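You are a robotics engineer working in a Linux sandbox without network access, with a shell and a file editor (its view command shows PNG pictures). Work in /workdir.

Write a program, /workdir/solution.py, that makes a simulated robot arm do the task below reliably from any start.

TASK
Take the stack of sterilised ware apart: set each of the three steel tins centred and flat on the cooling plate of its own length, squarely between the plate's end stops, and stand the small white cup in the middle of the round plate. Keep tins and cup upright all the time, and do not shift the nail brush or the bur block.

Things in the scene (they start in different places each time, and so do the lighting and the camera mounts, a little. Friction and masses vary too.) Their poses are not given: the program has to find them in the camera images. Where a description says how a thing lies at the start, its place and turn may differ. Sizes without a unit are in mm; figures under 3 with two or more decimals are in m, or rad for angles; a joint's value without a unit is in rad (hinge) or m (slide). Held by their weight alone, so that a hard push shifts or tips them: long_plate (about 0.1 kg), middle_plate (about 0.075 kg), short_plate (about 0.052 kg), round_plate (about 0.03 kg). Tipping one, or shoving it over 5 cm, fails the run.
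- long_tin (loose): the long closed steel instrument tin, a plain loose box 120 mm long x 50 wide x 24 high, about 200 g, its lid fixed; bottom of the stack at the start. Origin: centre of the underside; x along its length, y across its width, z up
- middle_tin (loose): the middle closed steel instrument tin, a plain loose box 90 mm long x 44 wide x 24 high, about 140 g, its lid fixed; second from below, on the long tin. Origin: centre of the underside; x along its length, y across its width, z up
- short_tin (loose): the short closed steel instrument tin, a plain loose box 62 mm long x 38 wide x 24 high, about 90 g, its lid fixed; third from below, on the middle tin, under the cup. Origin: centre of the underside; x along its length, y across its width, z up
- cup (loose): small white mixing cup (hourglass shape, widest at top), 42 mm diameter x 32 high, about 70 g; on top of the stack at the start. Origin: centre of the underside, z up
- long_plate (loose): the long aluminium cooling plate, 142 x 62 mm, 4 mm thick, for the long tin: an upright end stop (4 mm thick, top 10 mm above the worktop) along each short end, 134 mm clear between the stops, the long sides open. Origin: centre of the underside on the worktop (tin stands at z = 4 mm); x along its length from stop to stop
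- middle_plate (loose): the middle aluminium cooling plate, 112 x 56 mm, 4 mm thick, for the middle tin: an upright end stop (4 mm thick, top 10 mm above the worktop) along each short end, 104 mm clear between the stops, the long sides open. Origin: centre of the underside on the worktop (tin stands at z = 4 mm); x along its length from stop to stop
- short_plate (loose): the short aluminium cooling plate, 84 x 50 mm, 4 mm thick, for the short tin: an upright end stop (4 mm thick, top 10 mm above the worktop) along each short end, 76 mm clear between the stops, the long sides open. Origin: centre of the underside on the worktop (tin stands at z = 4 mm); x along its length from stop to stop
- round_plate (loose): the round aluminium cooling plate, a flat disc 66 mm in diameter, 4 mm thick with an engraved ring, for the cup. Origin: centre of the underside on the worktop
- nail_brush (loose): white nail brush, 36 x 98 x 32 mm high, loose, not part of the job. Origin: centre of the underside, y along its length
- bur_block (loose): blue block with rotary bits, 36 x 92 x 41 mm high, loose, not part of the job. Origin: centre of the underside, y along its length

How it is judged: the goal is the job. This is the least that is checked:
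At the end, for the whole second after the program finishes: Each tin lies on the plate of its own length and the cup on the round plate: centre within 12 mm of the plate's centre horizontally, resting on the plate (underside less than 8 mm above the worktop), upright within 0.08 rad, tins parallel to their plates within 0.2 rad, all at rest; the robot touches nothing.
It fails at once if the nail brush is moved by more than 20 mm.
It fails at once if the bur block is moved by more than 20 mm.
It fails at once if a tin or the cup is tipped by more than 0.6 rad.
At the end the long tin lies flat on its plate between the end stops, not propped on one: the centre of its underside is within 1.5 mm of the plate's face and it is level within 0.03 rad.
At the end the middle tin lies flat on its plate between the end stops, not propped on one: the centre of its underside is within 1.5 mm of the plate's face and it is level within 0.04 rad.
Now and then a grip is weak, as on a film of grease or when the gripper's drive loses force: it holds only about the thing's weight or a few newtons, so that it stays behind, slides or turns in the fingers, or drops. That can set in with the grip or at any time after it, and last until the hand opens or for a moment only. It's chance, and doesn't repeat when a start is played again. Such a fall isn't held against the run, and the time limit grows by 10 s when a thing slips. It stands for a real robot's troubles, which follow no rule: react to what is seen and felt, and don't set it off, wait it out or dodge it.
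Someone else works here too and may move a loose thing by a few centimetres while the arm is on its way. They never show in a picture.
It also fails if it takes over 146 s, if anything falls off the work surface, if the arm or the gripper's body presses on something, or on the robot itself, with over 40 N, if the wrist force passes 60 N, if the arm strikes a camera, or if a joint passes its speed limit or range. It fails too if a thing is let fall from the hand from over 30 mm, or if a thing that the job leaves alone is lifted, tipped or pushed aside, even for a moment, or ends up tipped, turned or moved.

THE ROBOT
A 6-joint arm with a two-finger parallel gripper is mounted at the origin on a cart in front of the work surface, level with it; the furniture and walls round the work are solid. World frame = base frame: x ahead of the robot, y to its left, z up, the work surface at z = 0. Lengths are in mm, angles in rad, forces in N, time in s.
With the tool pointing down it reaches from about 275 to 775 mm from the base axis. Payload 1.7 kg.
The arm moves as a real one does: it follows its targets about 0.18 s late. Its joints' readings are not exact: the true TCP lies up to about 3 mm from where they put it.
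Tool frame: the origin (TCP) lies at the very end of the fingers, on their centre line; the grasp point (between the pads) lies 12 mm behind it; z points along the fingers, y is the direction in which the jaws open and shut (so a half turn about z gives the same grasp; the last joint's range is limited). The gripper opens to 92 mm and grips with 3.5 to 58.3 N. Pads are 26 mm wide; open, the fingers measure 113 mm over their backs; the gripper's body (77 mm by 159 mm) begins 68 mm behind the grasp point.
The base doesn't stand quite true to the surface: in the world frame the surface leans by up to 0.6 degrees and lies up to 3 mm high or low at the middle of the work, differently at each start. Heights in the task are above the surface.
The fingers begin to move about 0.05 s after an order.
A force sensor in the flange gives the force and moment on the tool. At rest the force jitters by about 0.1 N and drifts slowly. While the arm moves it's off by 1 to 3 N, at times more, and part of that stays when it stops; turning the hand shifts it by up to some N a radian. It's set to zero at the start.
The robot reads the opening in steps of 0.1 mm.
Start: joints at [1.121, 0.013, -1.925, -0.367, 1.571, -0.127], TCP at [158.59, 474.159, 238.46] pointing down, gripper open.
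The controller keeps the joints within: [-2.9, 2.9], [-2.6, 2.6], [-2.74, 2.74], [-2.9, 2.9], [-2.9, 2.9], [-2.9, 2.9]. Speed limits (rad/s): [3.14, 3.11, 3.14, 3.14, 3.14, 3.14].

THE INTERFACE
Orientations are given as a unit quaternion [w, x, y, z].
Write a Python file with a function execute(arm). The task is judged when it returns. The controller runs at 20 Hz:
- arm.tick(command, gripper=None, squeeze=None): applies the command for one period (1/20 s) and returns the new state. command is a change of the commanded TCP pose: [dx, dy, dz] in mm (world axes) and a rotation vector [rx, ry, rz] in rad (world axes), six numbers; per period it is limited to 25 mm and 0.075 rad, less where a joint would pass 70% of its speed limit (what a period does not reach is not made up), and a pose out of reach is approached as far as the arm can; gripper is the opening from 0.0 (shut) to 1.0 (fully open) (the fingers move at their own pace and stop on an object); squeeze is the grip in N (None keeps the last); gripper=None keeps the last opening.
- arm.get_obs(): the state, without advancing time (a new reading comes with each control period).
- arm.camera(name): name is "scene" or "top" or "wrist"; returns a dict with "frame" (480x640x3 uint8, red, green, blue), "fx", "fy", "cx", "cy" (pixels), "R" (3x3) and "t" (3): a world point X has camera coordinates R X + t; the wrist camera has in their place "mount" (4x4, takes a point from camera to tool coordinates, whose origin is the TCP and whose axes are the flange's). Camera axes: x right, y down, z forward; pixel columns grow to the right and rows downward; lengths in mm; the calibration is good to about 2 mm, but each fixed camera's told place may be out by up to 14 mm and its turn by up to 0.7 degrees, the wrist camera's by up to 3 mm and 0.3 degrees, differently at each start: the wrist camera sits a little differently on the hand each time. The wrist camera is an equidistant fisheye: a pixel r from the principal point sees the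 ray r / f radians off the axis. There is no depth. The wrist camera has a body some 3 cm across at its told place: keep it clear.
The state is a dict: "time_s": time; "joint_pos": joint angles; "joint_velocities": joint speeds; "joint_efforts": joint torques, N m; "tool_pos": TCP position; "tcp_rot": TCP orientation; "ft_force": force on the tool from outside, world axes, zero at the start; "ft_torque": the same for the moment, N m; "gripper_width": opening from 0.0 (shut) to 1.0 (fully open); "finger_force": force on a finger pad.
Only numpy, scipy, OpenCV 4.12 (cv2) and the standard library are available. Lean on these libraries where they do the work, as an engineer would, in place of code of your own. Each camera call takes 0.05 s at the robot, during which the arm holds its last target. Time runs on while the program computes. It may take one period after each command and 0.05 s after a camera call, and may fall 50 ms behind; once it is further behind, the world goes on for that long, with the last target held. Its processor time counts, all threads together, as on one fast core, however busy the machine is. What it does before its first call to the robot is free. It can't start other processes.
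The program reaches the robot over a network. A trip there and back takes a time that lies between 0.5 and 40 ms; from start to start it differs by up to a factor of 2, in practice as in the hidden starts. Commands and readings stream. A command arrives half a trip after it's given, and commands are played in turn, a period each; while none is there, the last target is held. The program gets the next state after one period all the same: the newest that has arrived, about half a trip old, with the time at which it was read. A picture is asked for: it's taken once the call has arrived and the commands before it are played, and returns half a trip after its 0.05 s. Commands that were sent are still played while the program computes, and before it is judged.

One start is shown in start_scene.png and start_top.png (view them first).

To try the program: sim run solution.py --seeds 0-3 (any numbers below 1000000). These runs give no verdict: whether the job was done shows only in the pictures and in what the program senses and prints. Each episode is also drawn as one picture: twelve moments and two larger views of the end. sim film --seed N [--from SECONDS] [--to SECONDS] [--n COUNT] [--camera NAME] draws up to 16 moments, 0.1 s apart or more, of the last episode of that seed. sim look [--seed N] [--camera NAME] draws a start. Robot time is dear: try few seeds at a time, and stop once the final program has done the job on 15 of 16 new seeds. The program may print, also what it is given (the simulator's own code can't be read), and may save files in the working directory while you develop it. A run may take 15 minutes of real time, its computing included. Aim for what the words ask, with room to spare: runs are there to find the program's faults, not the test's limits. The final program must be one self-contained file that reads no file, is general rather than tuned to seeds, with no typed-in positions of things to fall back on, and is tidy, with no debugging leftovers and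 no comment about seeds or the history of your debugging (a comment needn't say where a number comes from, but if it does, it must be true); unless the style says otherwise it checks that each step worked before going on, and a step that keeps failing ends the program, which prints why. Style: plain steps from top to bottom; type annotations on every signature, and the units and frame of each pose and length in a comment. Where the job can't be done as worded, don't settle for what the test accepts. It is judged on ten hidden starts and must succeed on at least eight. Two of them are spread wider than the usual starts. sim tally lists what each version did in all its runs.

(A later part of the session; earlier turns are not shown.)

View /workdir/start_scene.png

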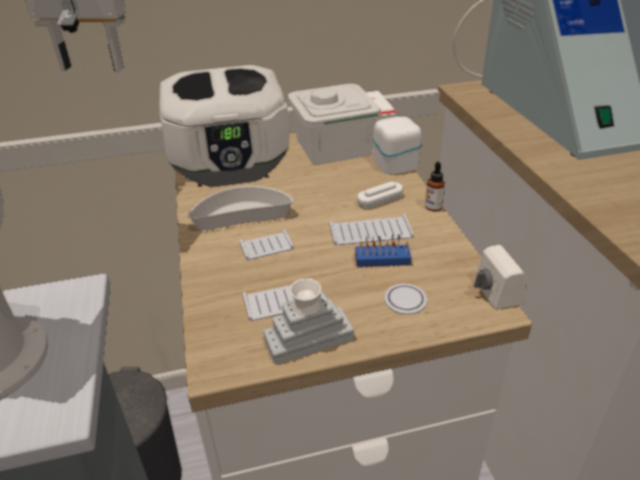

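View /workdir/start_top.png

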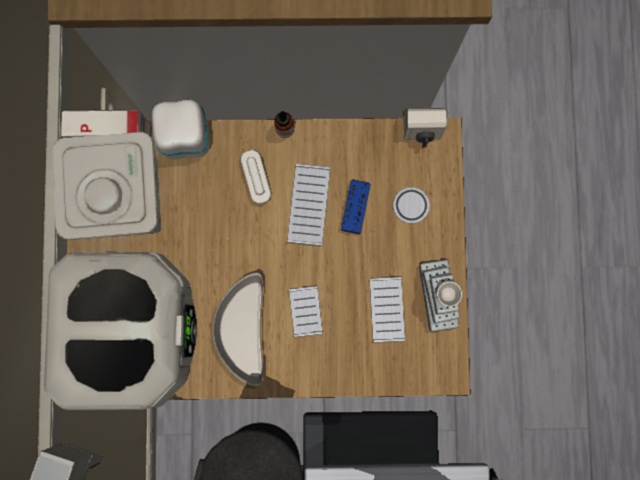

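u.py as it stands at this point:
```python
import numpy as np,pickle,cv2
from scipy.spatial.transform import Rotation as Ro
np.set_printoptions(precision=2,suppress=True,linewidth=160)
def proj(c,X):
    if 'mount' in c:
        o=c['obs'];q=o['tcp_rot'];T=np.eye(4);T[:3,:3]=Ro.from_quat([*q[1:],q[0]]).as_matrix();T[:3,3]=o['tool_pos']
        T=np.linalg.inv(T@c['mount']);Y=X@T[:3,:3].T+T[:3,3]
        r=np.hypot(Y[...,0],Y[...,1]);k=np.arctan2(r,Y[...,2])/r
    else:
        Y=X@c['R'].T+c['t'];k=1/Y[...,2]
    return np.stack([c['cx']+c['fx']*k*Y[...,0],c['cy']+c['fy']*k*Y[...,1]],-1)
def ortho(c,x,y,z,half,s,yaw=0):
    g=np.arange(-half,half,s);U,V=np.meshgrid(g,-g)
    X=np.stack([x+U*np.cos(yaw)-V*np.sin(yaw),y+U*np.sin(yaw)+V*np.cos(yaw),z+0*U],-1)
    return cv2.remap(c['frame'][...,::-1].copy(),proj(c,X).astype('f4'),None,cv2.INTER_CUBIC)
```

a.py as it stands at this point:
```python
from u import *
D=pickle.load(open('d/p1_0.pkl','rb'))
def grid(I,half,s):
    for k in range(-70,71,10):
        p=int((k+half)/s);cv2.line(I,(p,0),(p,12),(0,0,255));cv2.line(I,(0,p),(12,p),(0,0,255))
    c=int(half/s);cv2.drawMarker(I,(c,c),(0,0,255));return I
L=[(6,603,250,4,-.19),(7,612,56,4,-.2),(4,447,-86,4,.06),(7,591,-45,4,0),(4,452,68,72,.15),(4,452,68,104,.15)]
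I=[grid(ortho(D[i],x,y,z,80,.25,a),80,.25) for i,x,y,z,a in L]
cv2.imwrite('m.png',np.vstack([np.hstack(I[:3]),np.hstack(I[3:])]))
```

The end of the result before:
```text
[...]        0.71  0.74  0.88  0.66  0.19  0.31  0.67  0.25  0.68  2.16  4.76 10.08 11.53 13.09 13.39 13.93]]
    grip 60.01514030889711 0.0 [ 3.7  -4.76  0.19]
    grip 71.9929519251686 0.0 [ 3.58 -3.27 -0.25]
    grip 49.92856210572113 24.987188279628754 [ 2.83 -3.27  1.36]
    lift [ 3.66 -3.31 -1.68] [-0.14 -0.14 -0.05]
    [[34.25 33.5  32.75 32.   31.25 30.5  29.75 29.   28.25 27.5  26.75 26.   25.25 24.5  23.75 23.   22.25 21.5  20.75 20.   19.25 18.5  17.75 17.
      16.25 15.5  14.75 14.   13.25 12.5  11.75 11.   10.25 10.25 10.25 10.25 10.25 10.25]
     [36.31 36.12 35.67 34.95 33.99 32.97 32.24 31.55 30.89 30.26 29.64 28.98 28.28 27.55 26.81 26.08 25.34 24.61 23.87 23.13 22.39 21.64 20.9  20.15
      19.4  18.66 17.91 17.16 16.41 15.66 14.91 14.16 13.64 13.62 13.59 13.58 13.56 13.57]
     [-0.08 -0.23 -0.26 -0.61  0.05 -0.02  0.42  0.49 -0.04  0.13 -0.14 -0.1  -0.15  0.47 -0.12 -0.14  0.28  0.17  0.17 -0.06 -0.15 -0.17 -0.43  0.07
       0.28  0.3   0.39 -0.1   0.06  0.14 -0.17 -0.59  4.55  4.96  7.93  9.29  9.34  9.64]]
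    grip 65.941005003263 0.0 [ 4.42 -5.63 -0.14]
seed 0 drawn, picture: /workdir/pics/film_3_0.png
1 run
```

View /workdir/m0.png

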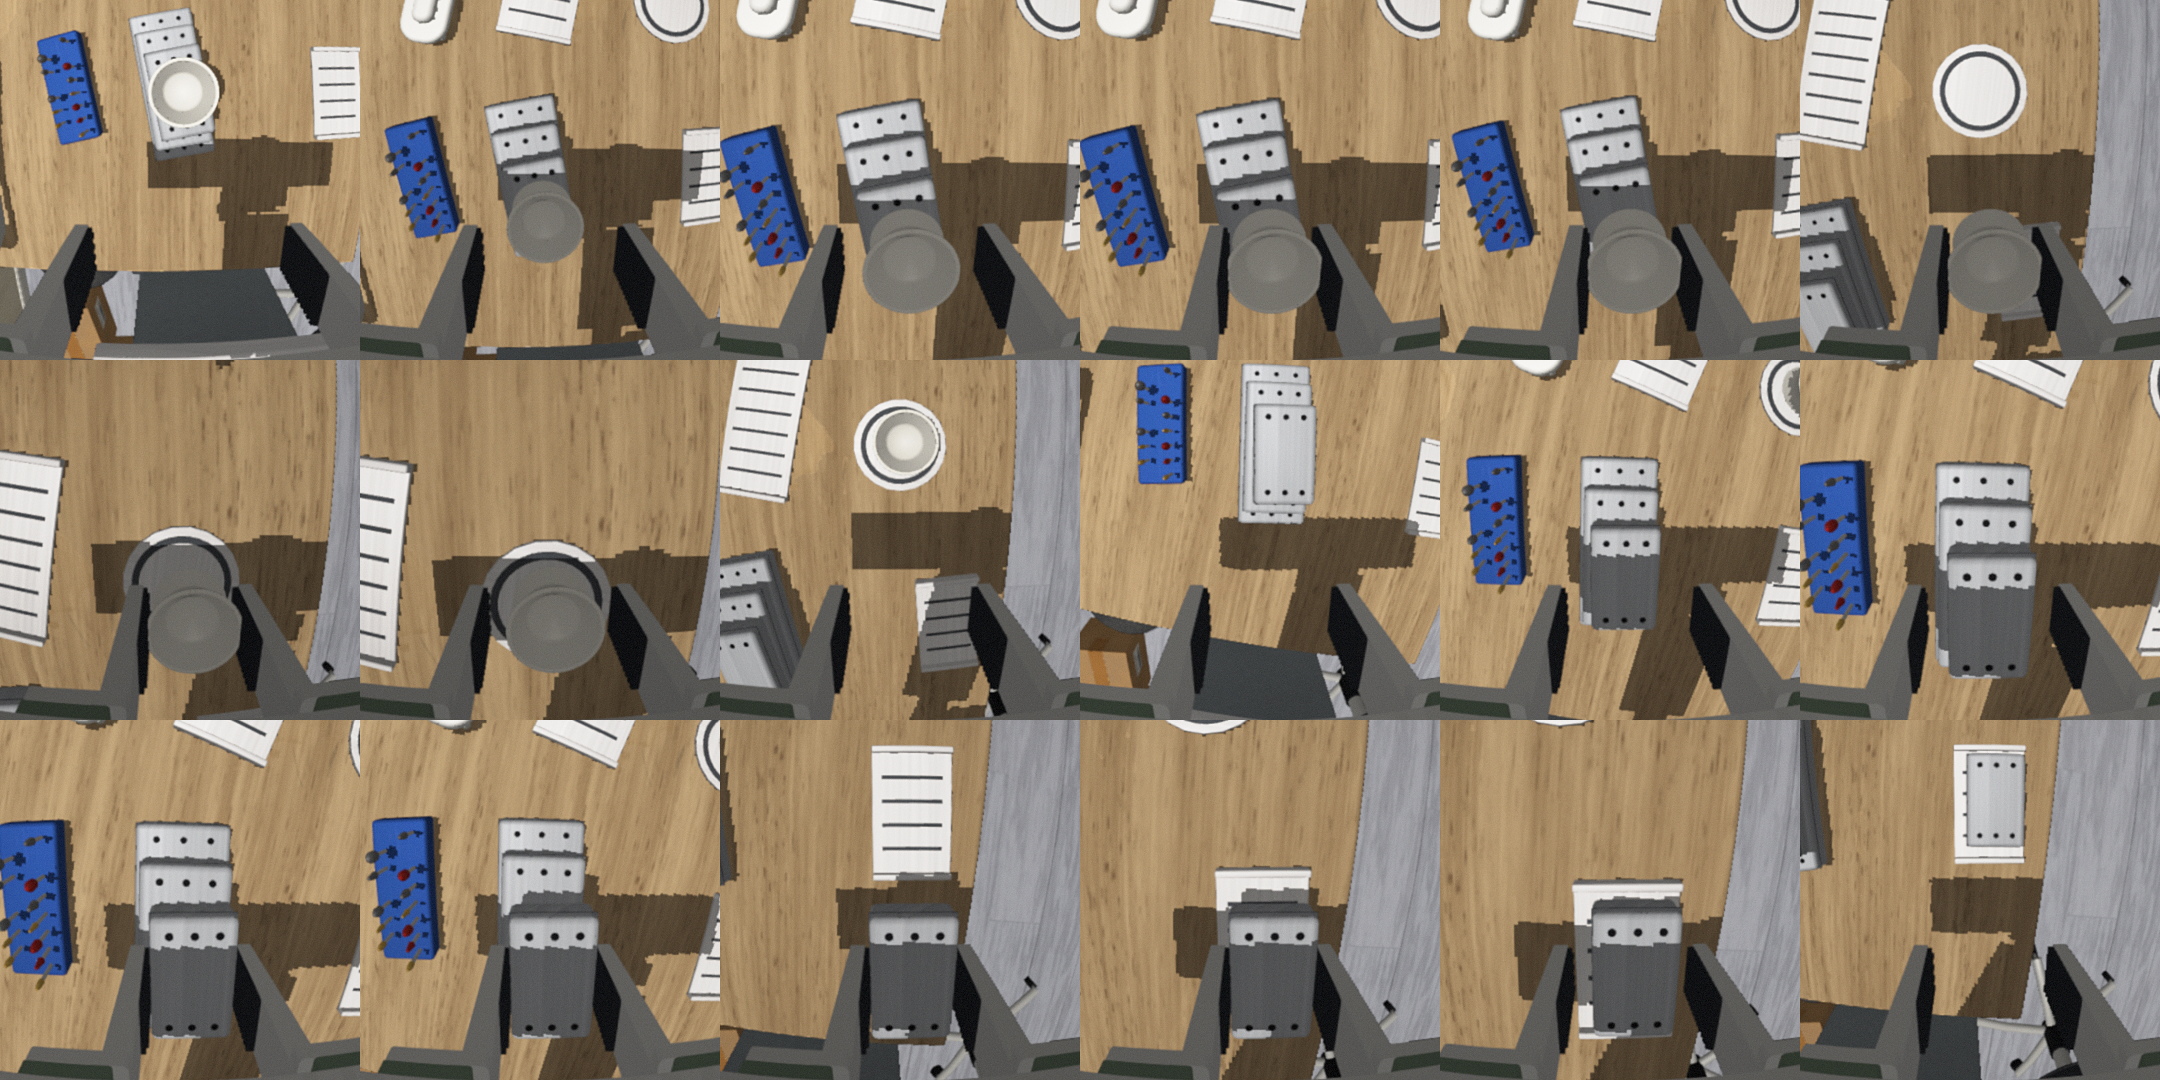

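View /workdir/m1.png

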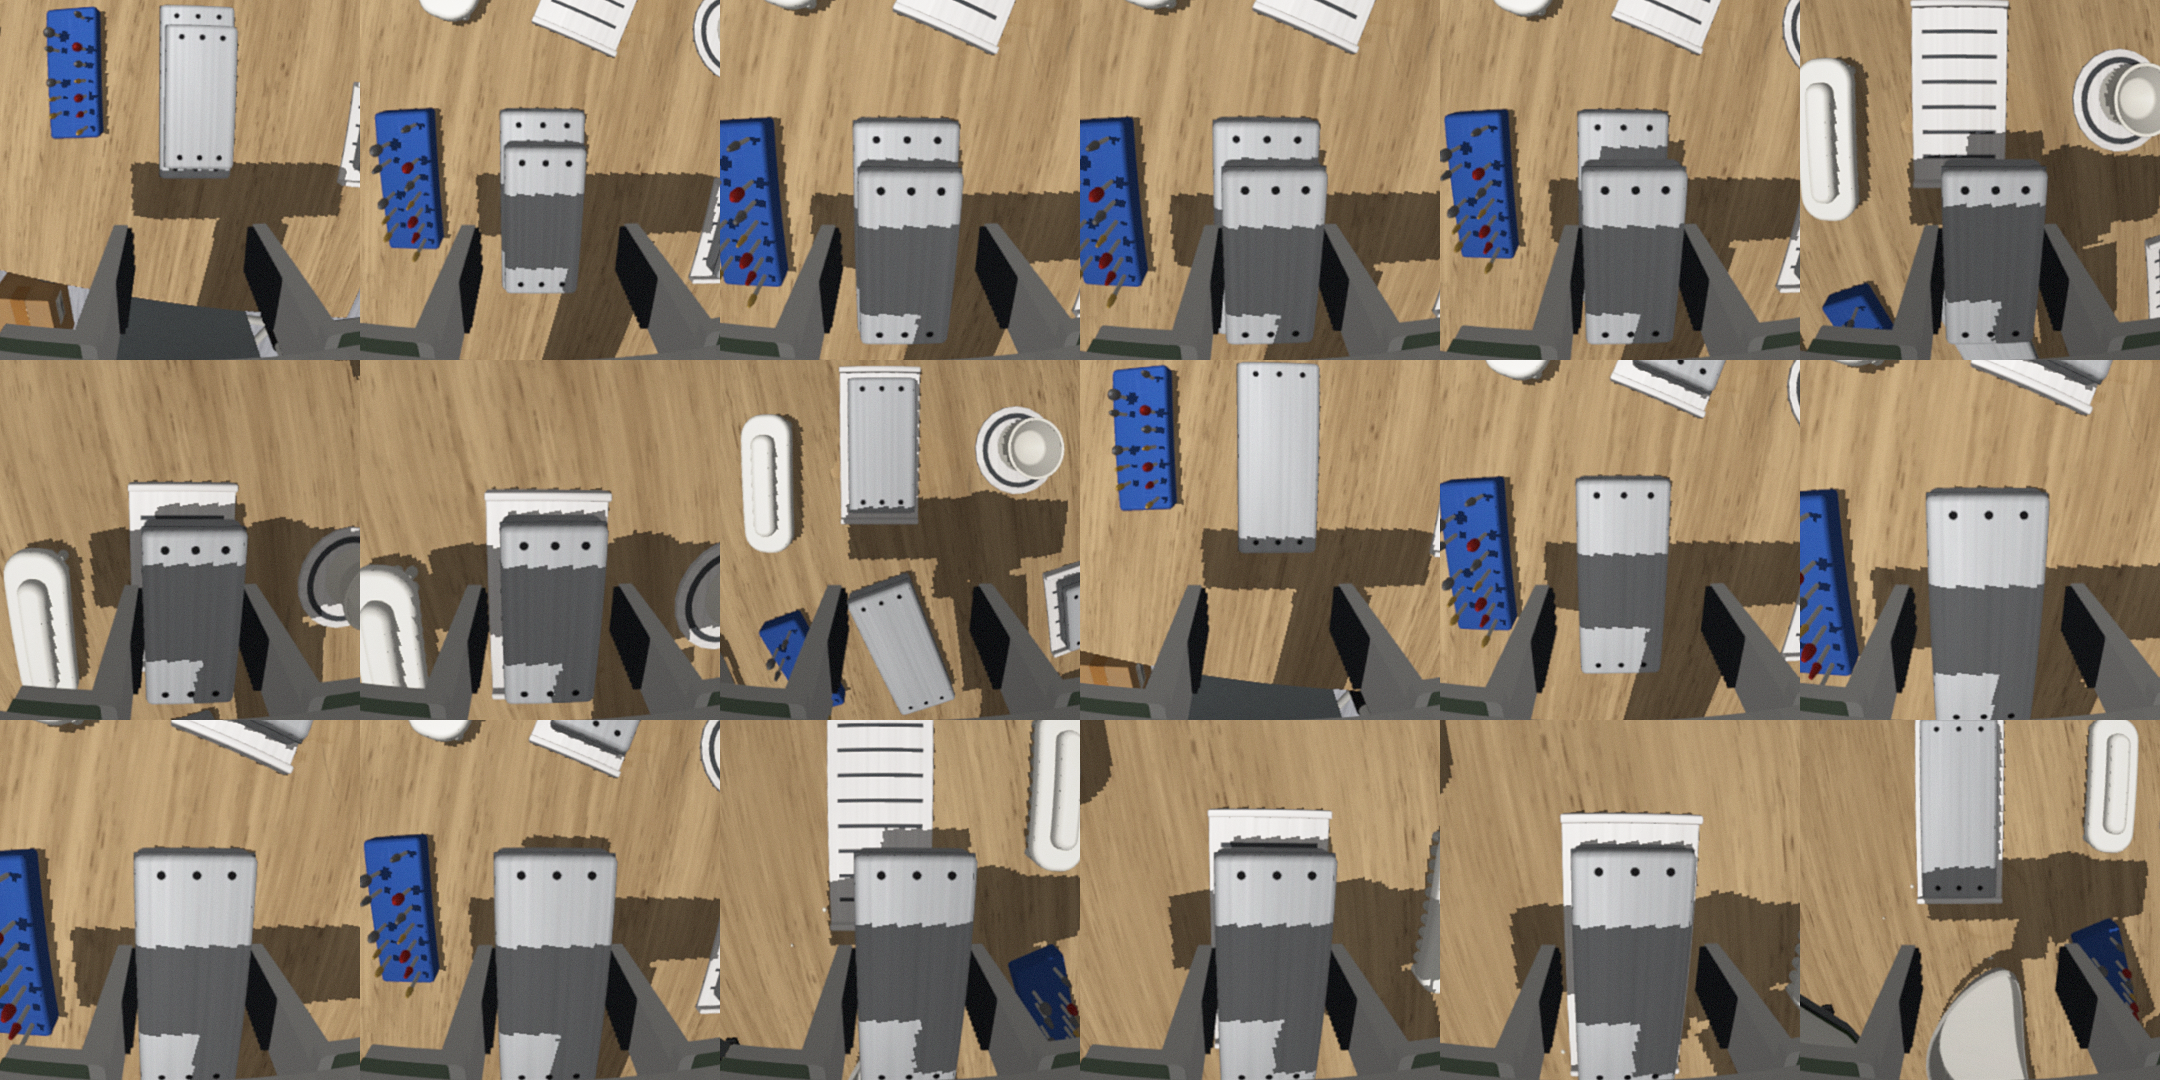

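```bash
cd /workdir; mkdir -p tops; for s in $(seq 100 147); do f=$(sim look --seed $s --camera top | awk '{print $2}'); mv $f tops/$s.png; done
cat > a.py <<'E'
from u import *
import glob
from scipy import ndimage as nd
D,L=pickle.load(open('d/p2.pkl','rb'))
for i,x,y,z,a in [(9,444.6,63.4,72.5,.21),(10,444.6,63.4,72.5,.21),(11,444.6,63.4,72.5,.21),(18,450,66,48.5,.19),(19,450,66,48.5,.19),(20,450,66,48.5,.19),(27,452,66,24.5,.18),(28,452,66,24.5,.18),(29,452,66,24.5,.18)]:
    I=ortho(D[i],x,y,z,70,.25,a).astype('f4').mean(2);l=np.log(I+5)
    k=np.zeros((29,29),'u1');cv2.circle(k,(14,14),14,1,1)
    r=cv2.erode(cv2.GaussianBlur(l,(0,0),1),k)-l
    lab,n=nd.label(r>.5);c=np.array(nd.center_of_mass(r-.5,lab,range(1,n+1)))
    p=np.c_[c[:,1]*.25-70,70-c[:,0]*.25];m=abs(p[:,1])<22
    print(i,D[i]['obs']['tool_pos'],p[m][np.argsort(p[m,0])].tolist().__class__(map(lambda v:tuple(np.round(v,2).tolist()),p[m][np.argsort(p[m,0])])),nd.maximum(r,lab,range(1,n+1))[m].round(1))
I=[cv2.imread(f) for f in sorted(glob.glob('tops/*.png'))]
cv2.imwrite('m.png',np.vstack([np.hstack([cv2.resize(i[70:420,130:510],None,fx=.66,fy=.66,interpolation=cv2.INTER_AREA) for i in I[r*8:r*8+8]]) for r in range(6)]))
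def z(i,x,y,w=160,s=4): return cv2.resize(D[i]['frame'][y:y+w,x:x+w,::-1],None,fx=s,fy=s,interpolation=cv2.INTER_CUBIC)
cv2.imwrite('m1.png',np.vstack([np.hstack([z(0,260,70),z(1,260,200),z(3,270,240)]),np.hstack([z(7,270,240),z(8,260,70),z(31,270,300)])]))
E
python3 a.py
```

View /workdir/m.png

View /workdir/m1.png

```text
9 [375.05  63.09 138.17] [(-36.8, -4.22), (-36.47, 7.52), (-36.23, 19.1), (-30.2, -5.87), (-22.64, -0.63), (-22.55, 10.08), (-22.54, -11.38), (23.96, -0.74), (24.01, -11.49), (24.03, 10.01), (38.35, -8.02), (38.63, 3.18), (39.06, 14.46), (50.05, -6.48), (50.47, 5.18), (50.7, 16.85)] [2.2 2.8 3.  2.7 2.5 2.1 2.9 2.6 2.7 2.4 2.6 0.7 2.4 2.8 2.8 2.7]
10 [444.68  63.66 103.51] [(-23.72, -1.14), (-23.7, 9.57), (-23.69, -11.96), (22.9, -12.17), (22.91, -1.37), (22.91, 9.44), (44.72, -9.52), (44.95, 1.54), (45.34, 12.65), (62.01, -8.81), (62.28, 2.55), (62.59, 13.89)] [2.7 2.6 2.9 2.7 2.5 2.7 2.9 2.6 2.8 2.6 2.6 2.6]
11 [445.07  63.66  57.14] [(-24.48, 9.46), (-24.38, -12.24), (-24.35, -1.35), (22.53, -12.42), (22.54, 9.28), (22.56, -1.52), (45.67, -9.07), (45.97, 1.61), (46.3, 12.42), (63.02, -7.83), (63.24, 2.9), (63.55, 13.54)] [2.2 2.3 2.8 2.5 2.3 2.4 2.6 2.9 2.3 2.4 2.8 2.4]
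18 [380.1   65.62 114.7 ] [(-47.49, -9.66), (-47.45, 3.29), (-47.23, 16.17), (-39.37, -11.51), (-39.28, 0.93), (-39.13, 13.46), (35.52, -12.37), (35.68, 0.11), (35.83, 12.57), (48.71, -10.04), (48.71, 2.79), (48.84, 15.58)] [1.2 2.6 2.8 2.4 0.8 2.9 2.9 2.2 2.9 0.9 2.5 2.8]
19 [450.04  66.6   79.51] [(-40.73, -12.26), (-40.62, 12.98), (-40.56, 0.4), (34.3, -12.98), (34.43, -0.5), (34.56, 12.13), (54.81, -11.38), (54.9, 1.25), (54.97, 13.88)] [2.6 3.  2.6 2.5 3.1 2.4 2.6 2.1 2.5]
20 [450.44  66.21  33.04] [(-41.52, -12.38), (-41.49, 12.77), (-41.44, 0.19), (33.94, -13.27), (34.04, -0.68), (34.15, 11.87), (55.47, -10.92), (55.56, 1.31), (55.63, 13.57)] [2.2 3.2 2.3 2.3 2.8 2.3 2.2 2.5 2.4]
27 [382.62  65.79  90.39] [(-55.14, 15.04), (-55.03, 0.92), (-54.88, -13.23), (50.21, 15.61), (50.34, -12.79), (50.37, 1.43)] [2.5 2.6 2.4 2.3 2.7 2.7]
28 [452.02  66.72  55.52] [(-56.35, 14.59), (-56.13, 0.39), (-56.02, -13.73), (49.42, 15.02), (49.53, 0.8), (49.57, -13.39)] [2.5 3.6 2.4 3.6 2.4 2.7]
29 [452.35  66.21   9.04] [(-57.03, 14.53), (-56.84, 0.26), (-56.81, -14.1), (49.14, 14.98), (49.22, 0.59), (49.31, -13.7)] [2.2 3.1 2.3 3.3 2.3 2.8]
```

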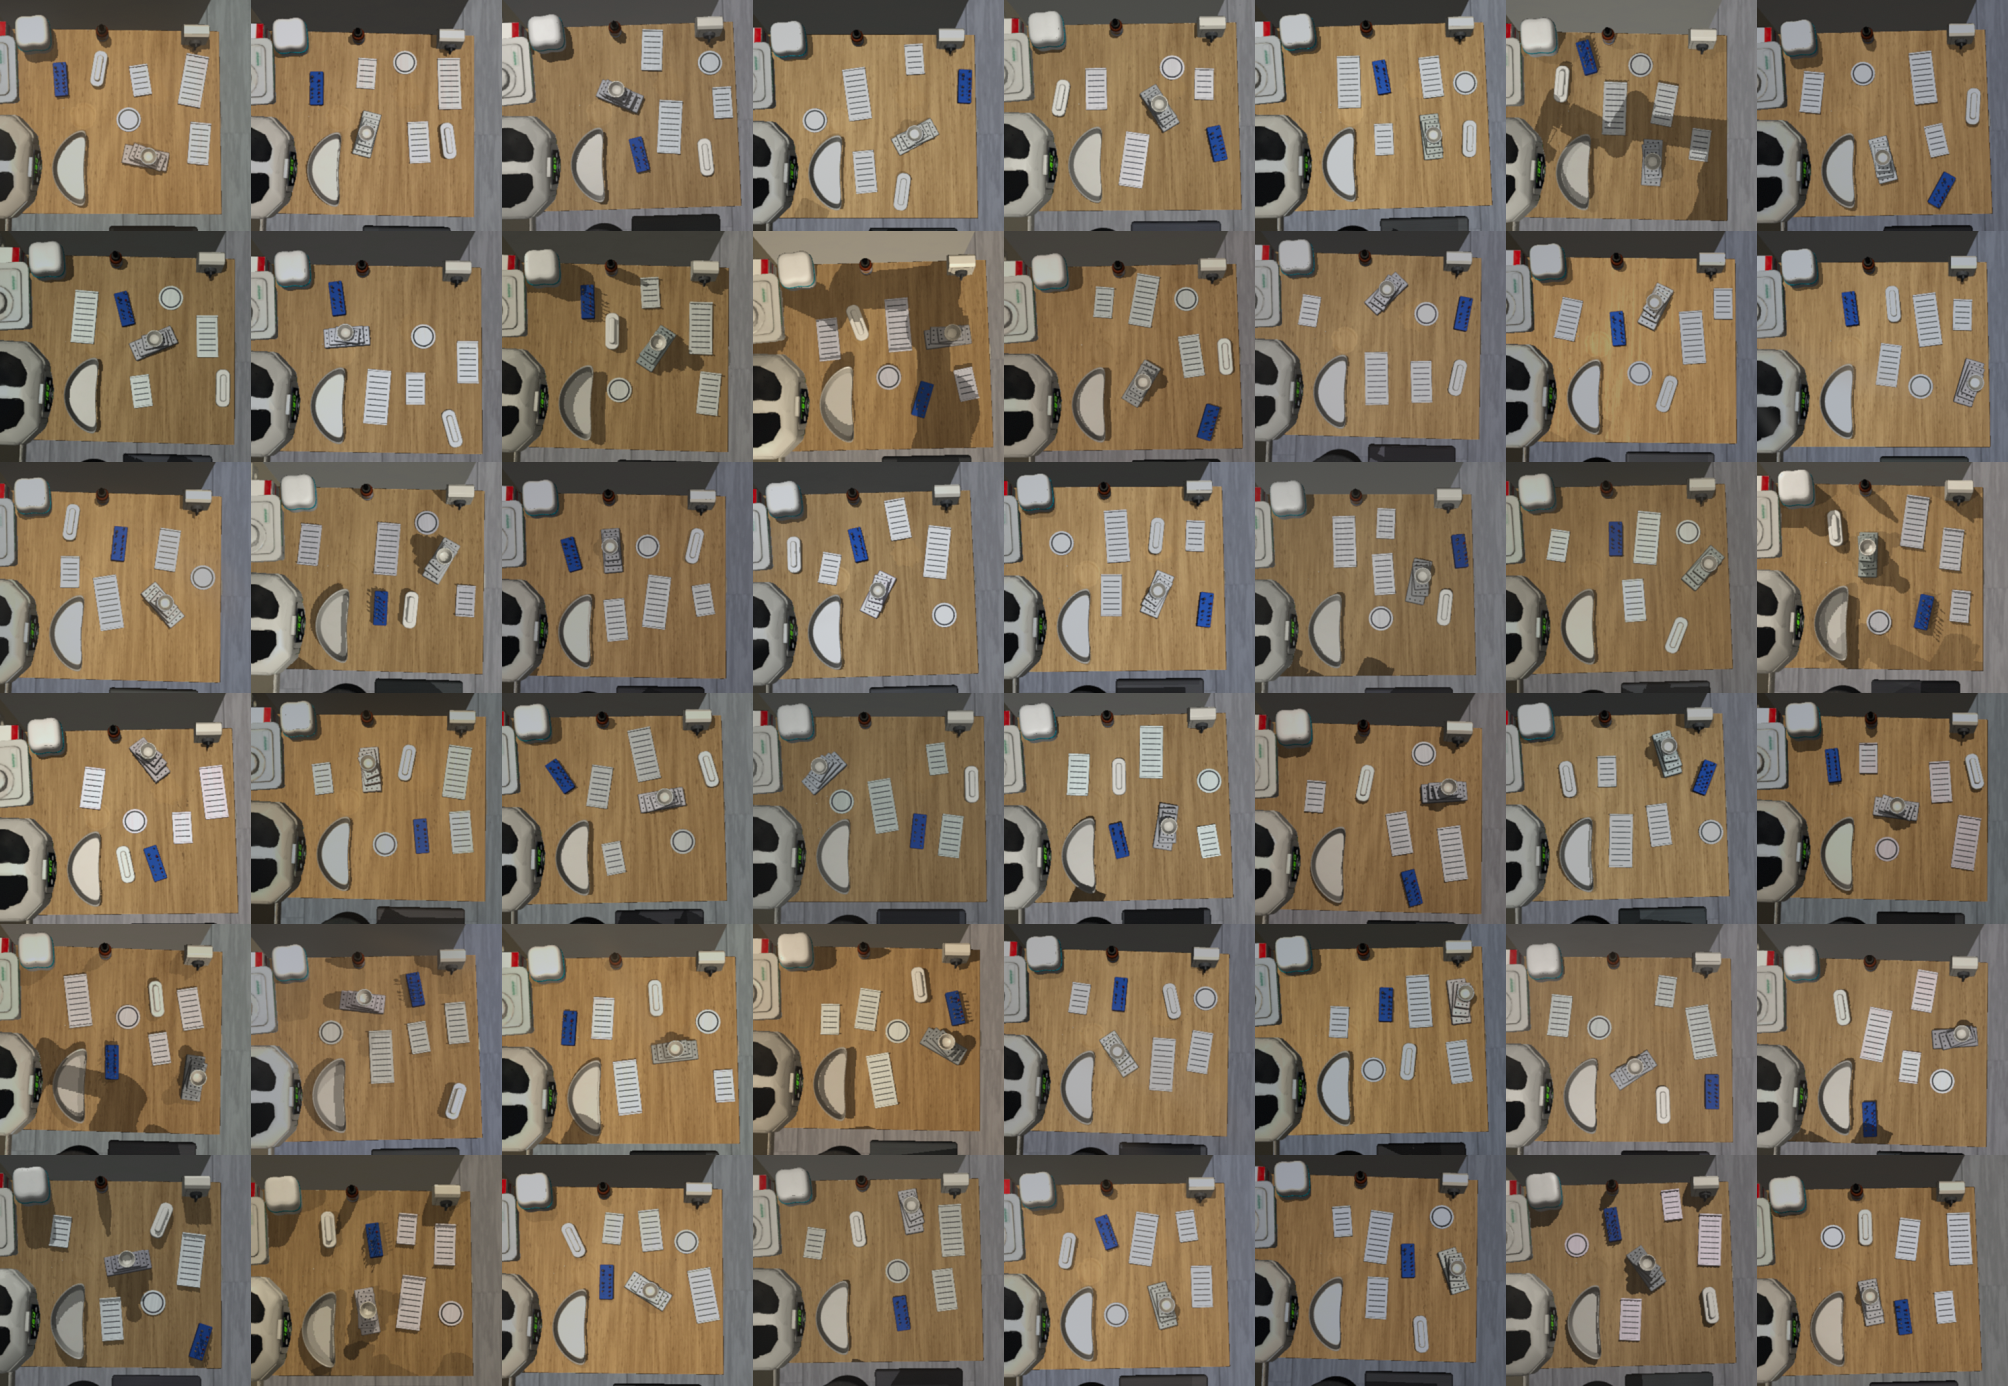

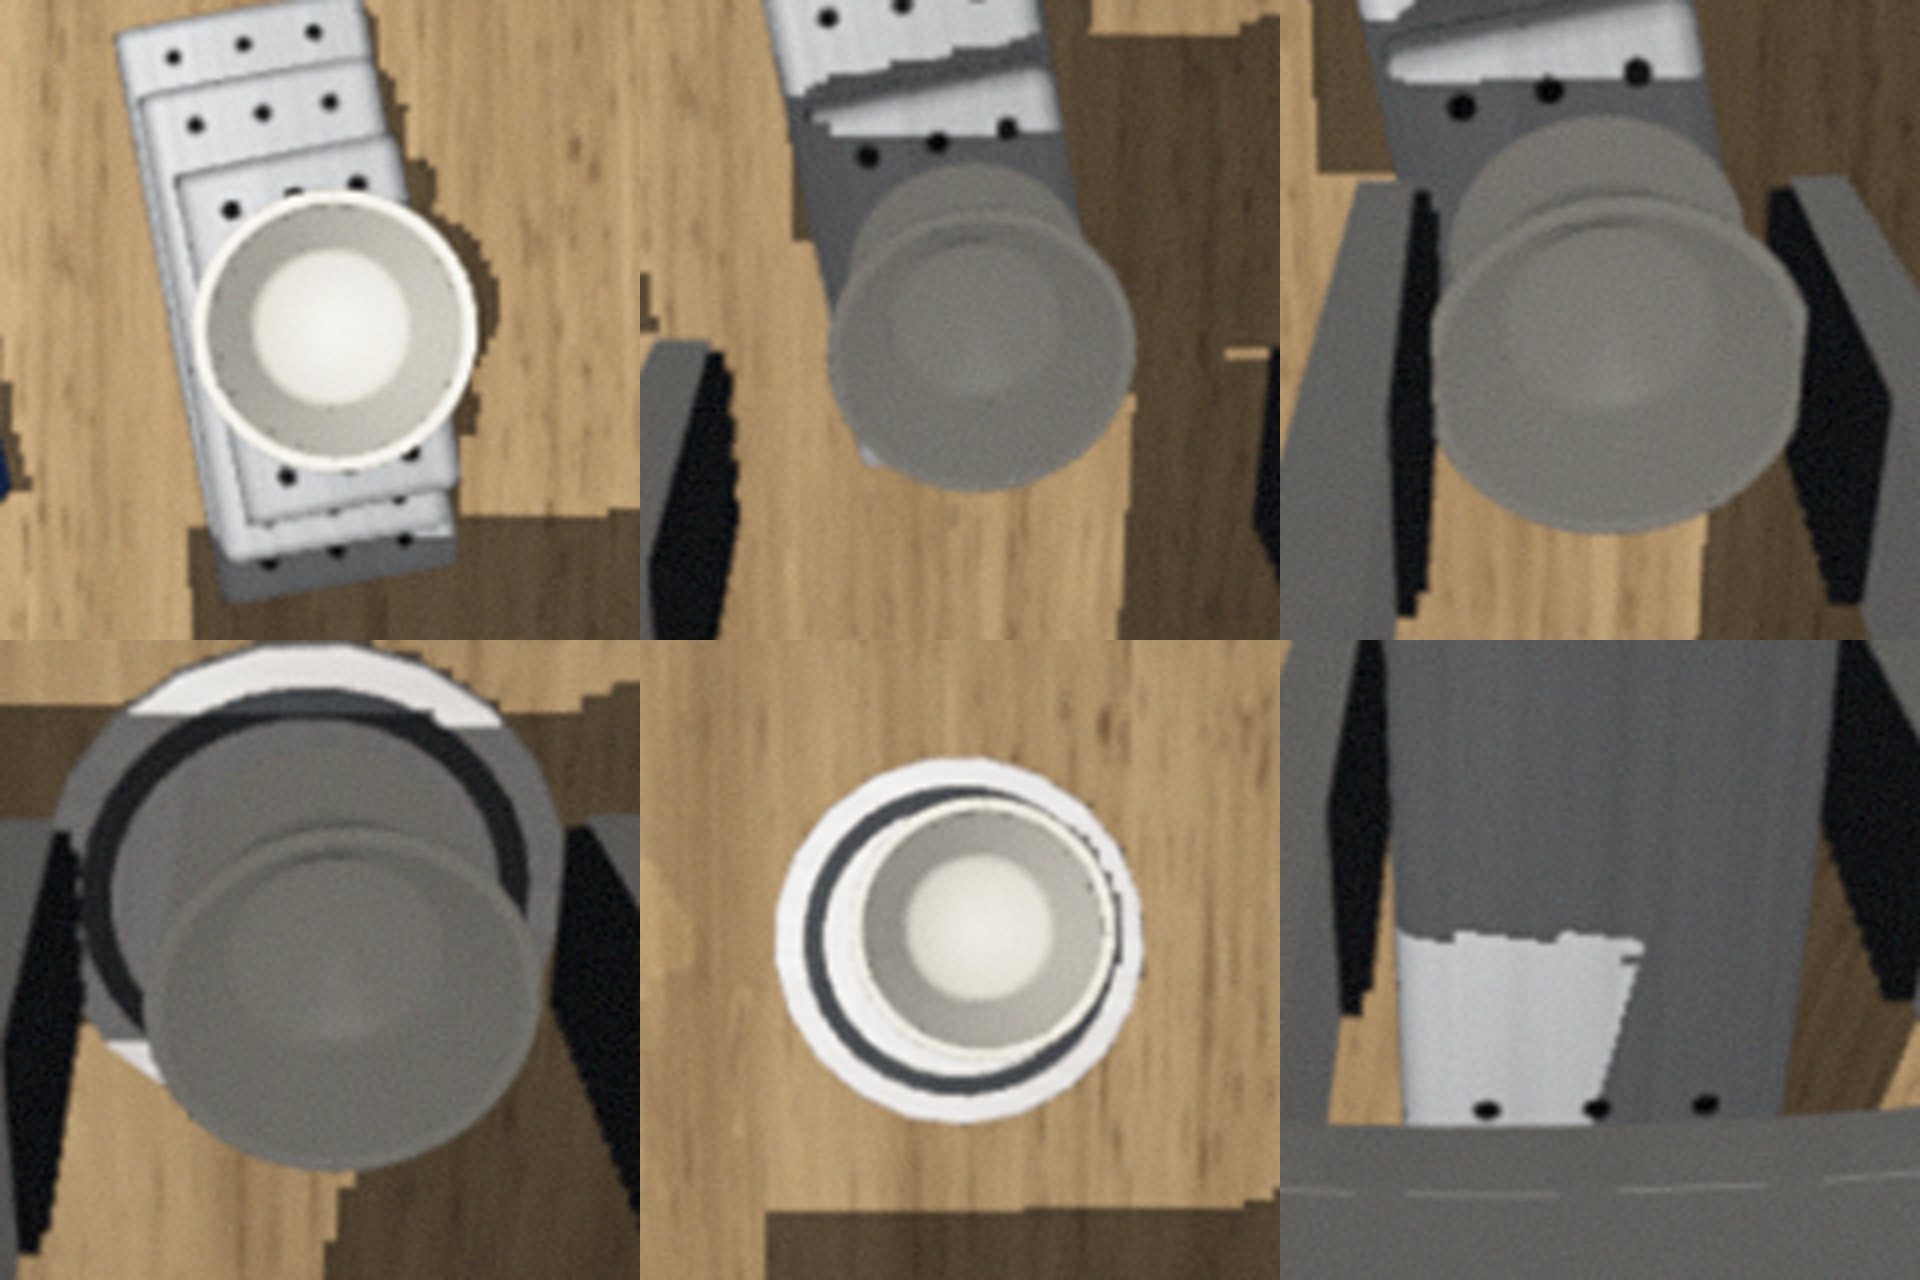

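```bash
cd /workdir; cat > a.py <<'E'
from u import *
D=pickle.load(open('d/p1_0.pkl','rb'))
R=[]
for z in (60,100,130,190):
  row=[]
  for i in (0,3,6):
    I=ortho(D[i],560,330,z,280,1.15)
    for x in range(300,841,50):
        p=int((x-280)/1.15);cv2.line(I,(p,0),(p,487),(0,0,255) if x%100==0 else (0,200,200),1)
    for y in range(100,601,50):
        p=int((610-y)/1.15);cv2.line(I,(0,p),(487,p),(0,0,255) if y%100==0 else (0,200,200),1);cv2.putText(I,str(y),(0,p),0,.4,(255,255,0))
    cv2.putText(I,f'z{z}',(400,470),0,.7,(255,255,255));row.append(I)
  R.append(np.vstack(row))
cv2.imwrite('m.png',np.hstack(R))
E
python3 a.py
```

View /workdir/m.png

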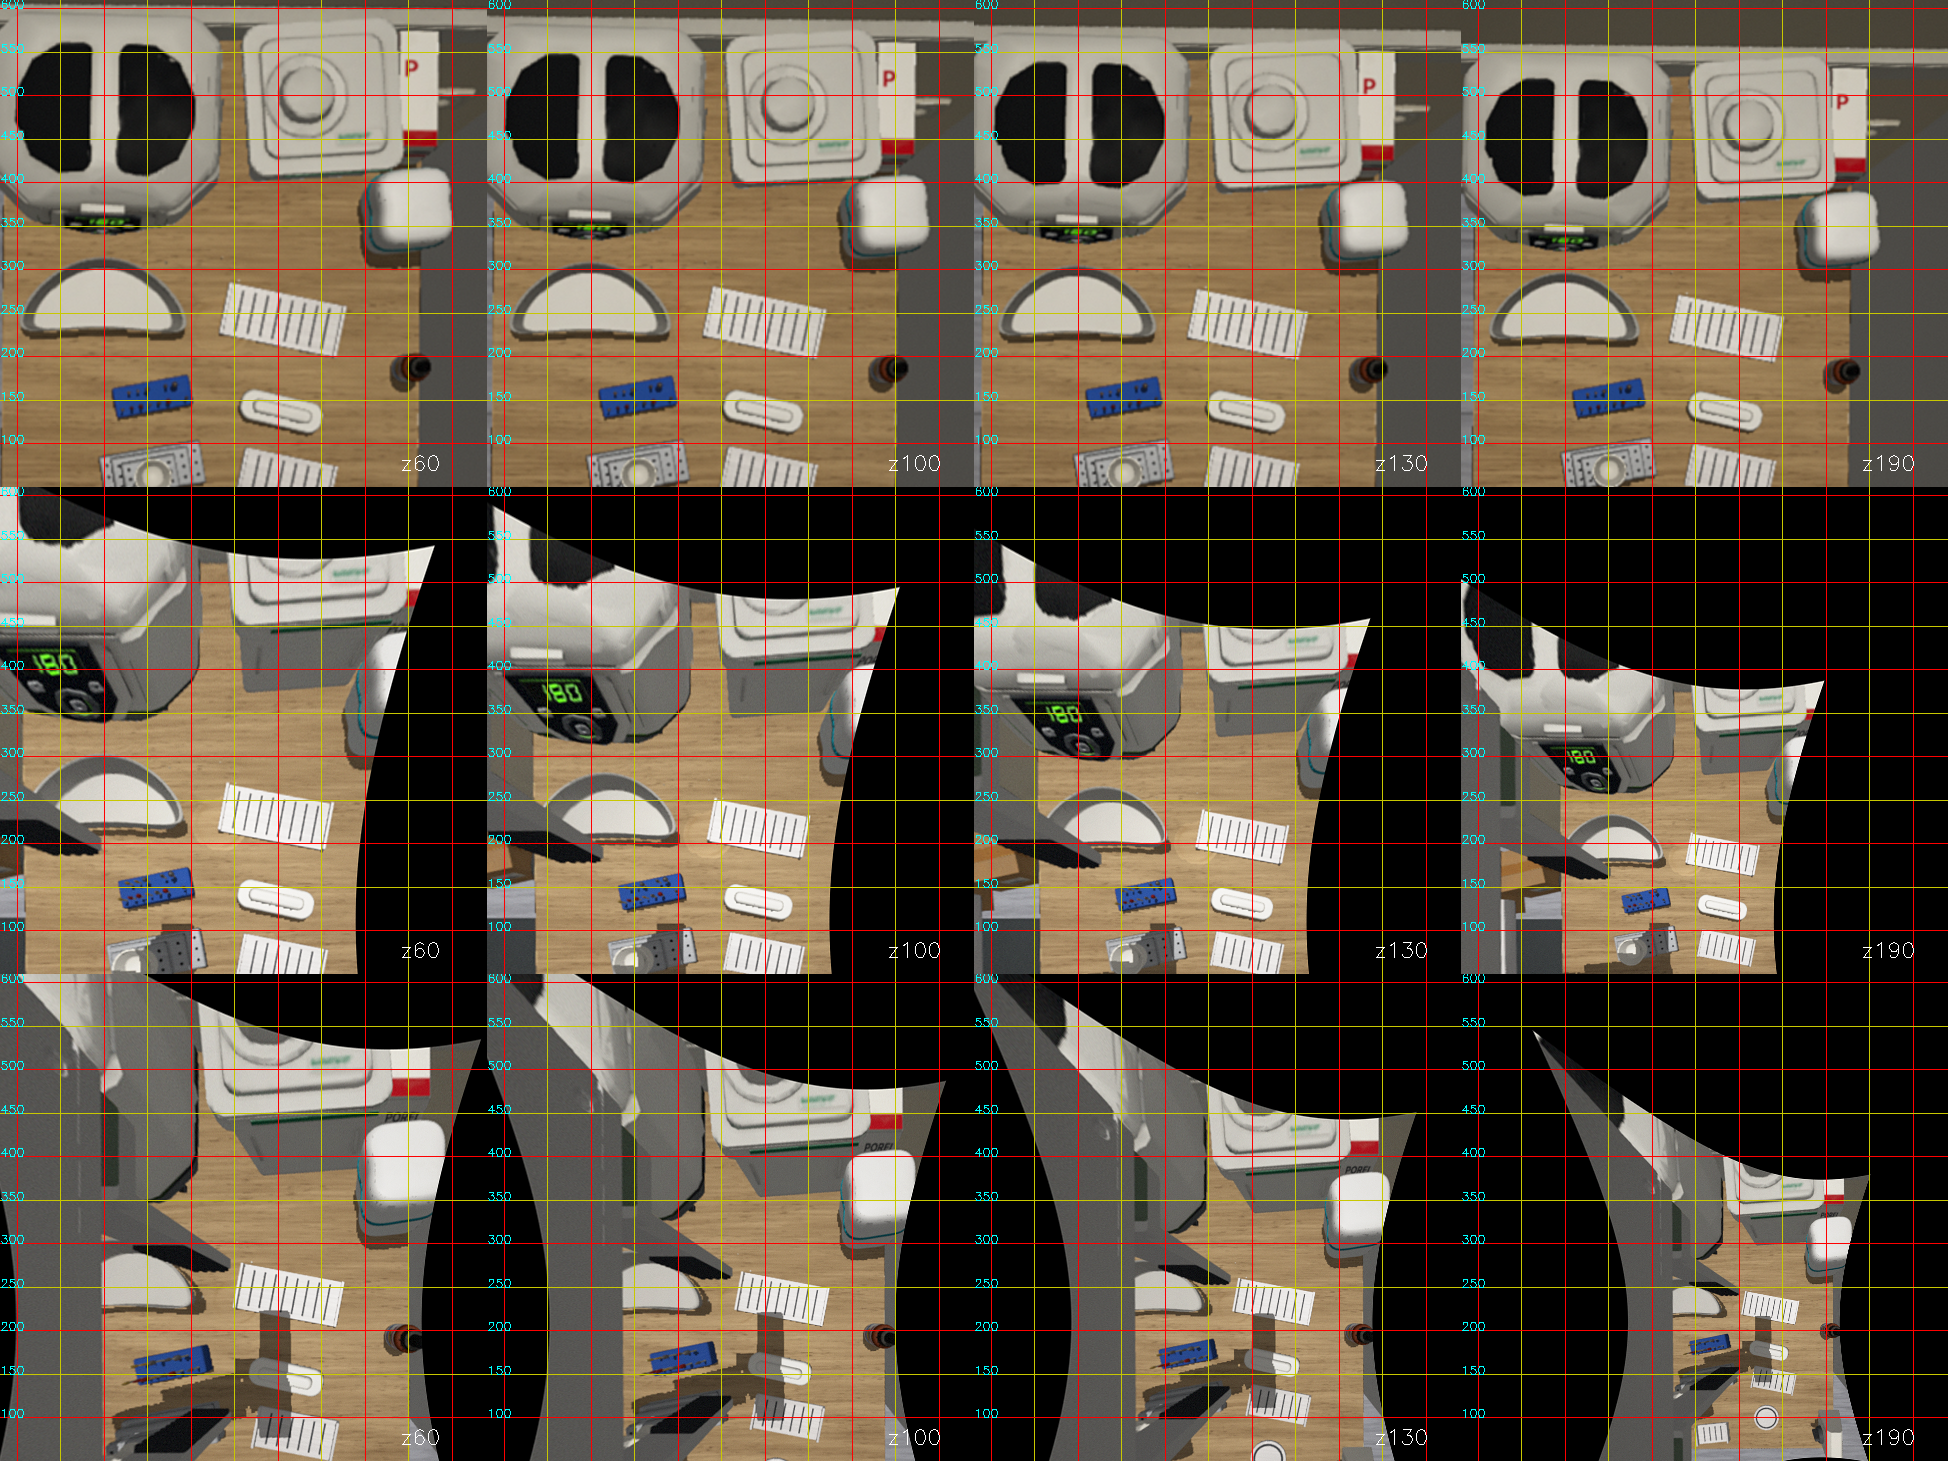

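```bash
cd /workdir; cat > a.py <<'E'
from u import *
D,L=pickle.load(open('d/p2.pkl','rb'));E=pickle.load(open('d/p1_0.pkl','rb'))
# cup circles: best radius and centre per view and plane; the true plane makes the centres agree
def fit(c,z,rs,x0,y0,sign):
    l=cv2.GaussianBlur(np.log(c['frame'].astype('f4').mean(2)),(0,0),.6);a=np.linspace(0,6.28,60)
    g=np.arange(-9,9,.25);X,Y,A=np.meshgrid(x0+g,y0+g,a,indexing='ij');best=(-9,)
    for r in rs:
        def s(r):return cv2.remap(l,proj(c,np.stack([X+r*np.cos(A),Y+r*np.sin(A),z+0*A],-1)).reshape(-1,60,2).astype('f4'),None,1)
        v=np.tanh(sign*(s(r+.4)-s(r-.4))/.08).mean(1);k=v.argmax()
        best=max(best,(v[k],r,X.reshape(-1,60)[k,0],Y.reshape(-1,60)[k,0]))
    return np.array(best)
for nm,z,rs,sg in [('outer',107.3,np.arange(20,22,.2),-1),('inner',107.3,np.arange(18,20.5,.2),1),('floor',92,np.arange(10,15,.2),-1),('floor',86,np.arange(10,15,.2),-1)]:
    for c in (D[0],D[1],E[4],E[5]):print(nm,z,fit(c,z,rs,446,63,sg))
E
python3 a.py
```

```text
outer 107.3 [  0.91  20.6  446.75  62.75]
outer 107.3 [  0.33  21.8  445.75  62.25]
outer 107.3 [  0.96  20.8  446.5   62.5 ]
outer 107.3 [  0.62  20.4  448.5   63.5 ]
inner 107.3 [  0.95  18.8  447.    62.75]
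inner 107.3 [  0.57  19.8  446.    62.75]
inner 107.3 [  0.91  18.8  446.75  62.5 ]
inner 107.3 [  0.67  18.6  447.5   63.25]
floor 92 [  0.84  12.2  446.75  62.5 ]
floor 92 [  0.43  11.8  445.75  62.  ]
floor 92 [  0.83  12.2  445.75  63.  ]
floor 92 [  0.63  11.8  447.25  61.75]
floor 86 [  0.83  12.6  446.5   62.25]
floor 86 [  0.42  12.2  443.25  61.75]
floor 86 [  0.82  12.6  444.5   64.5 ]
floor 86 [  0.62  12.   446.    59.  ]
/workdir/a.py:5: RuntimeWarning: divide by zero encountered in log
  l=cv2.GaussianBlur(np.log(c['frame'].astype('f4').mean(2)),(0,0),.6);a=np.linspace(0,6.28,60)
```

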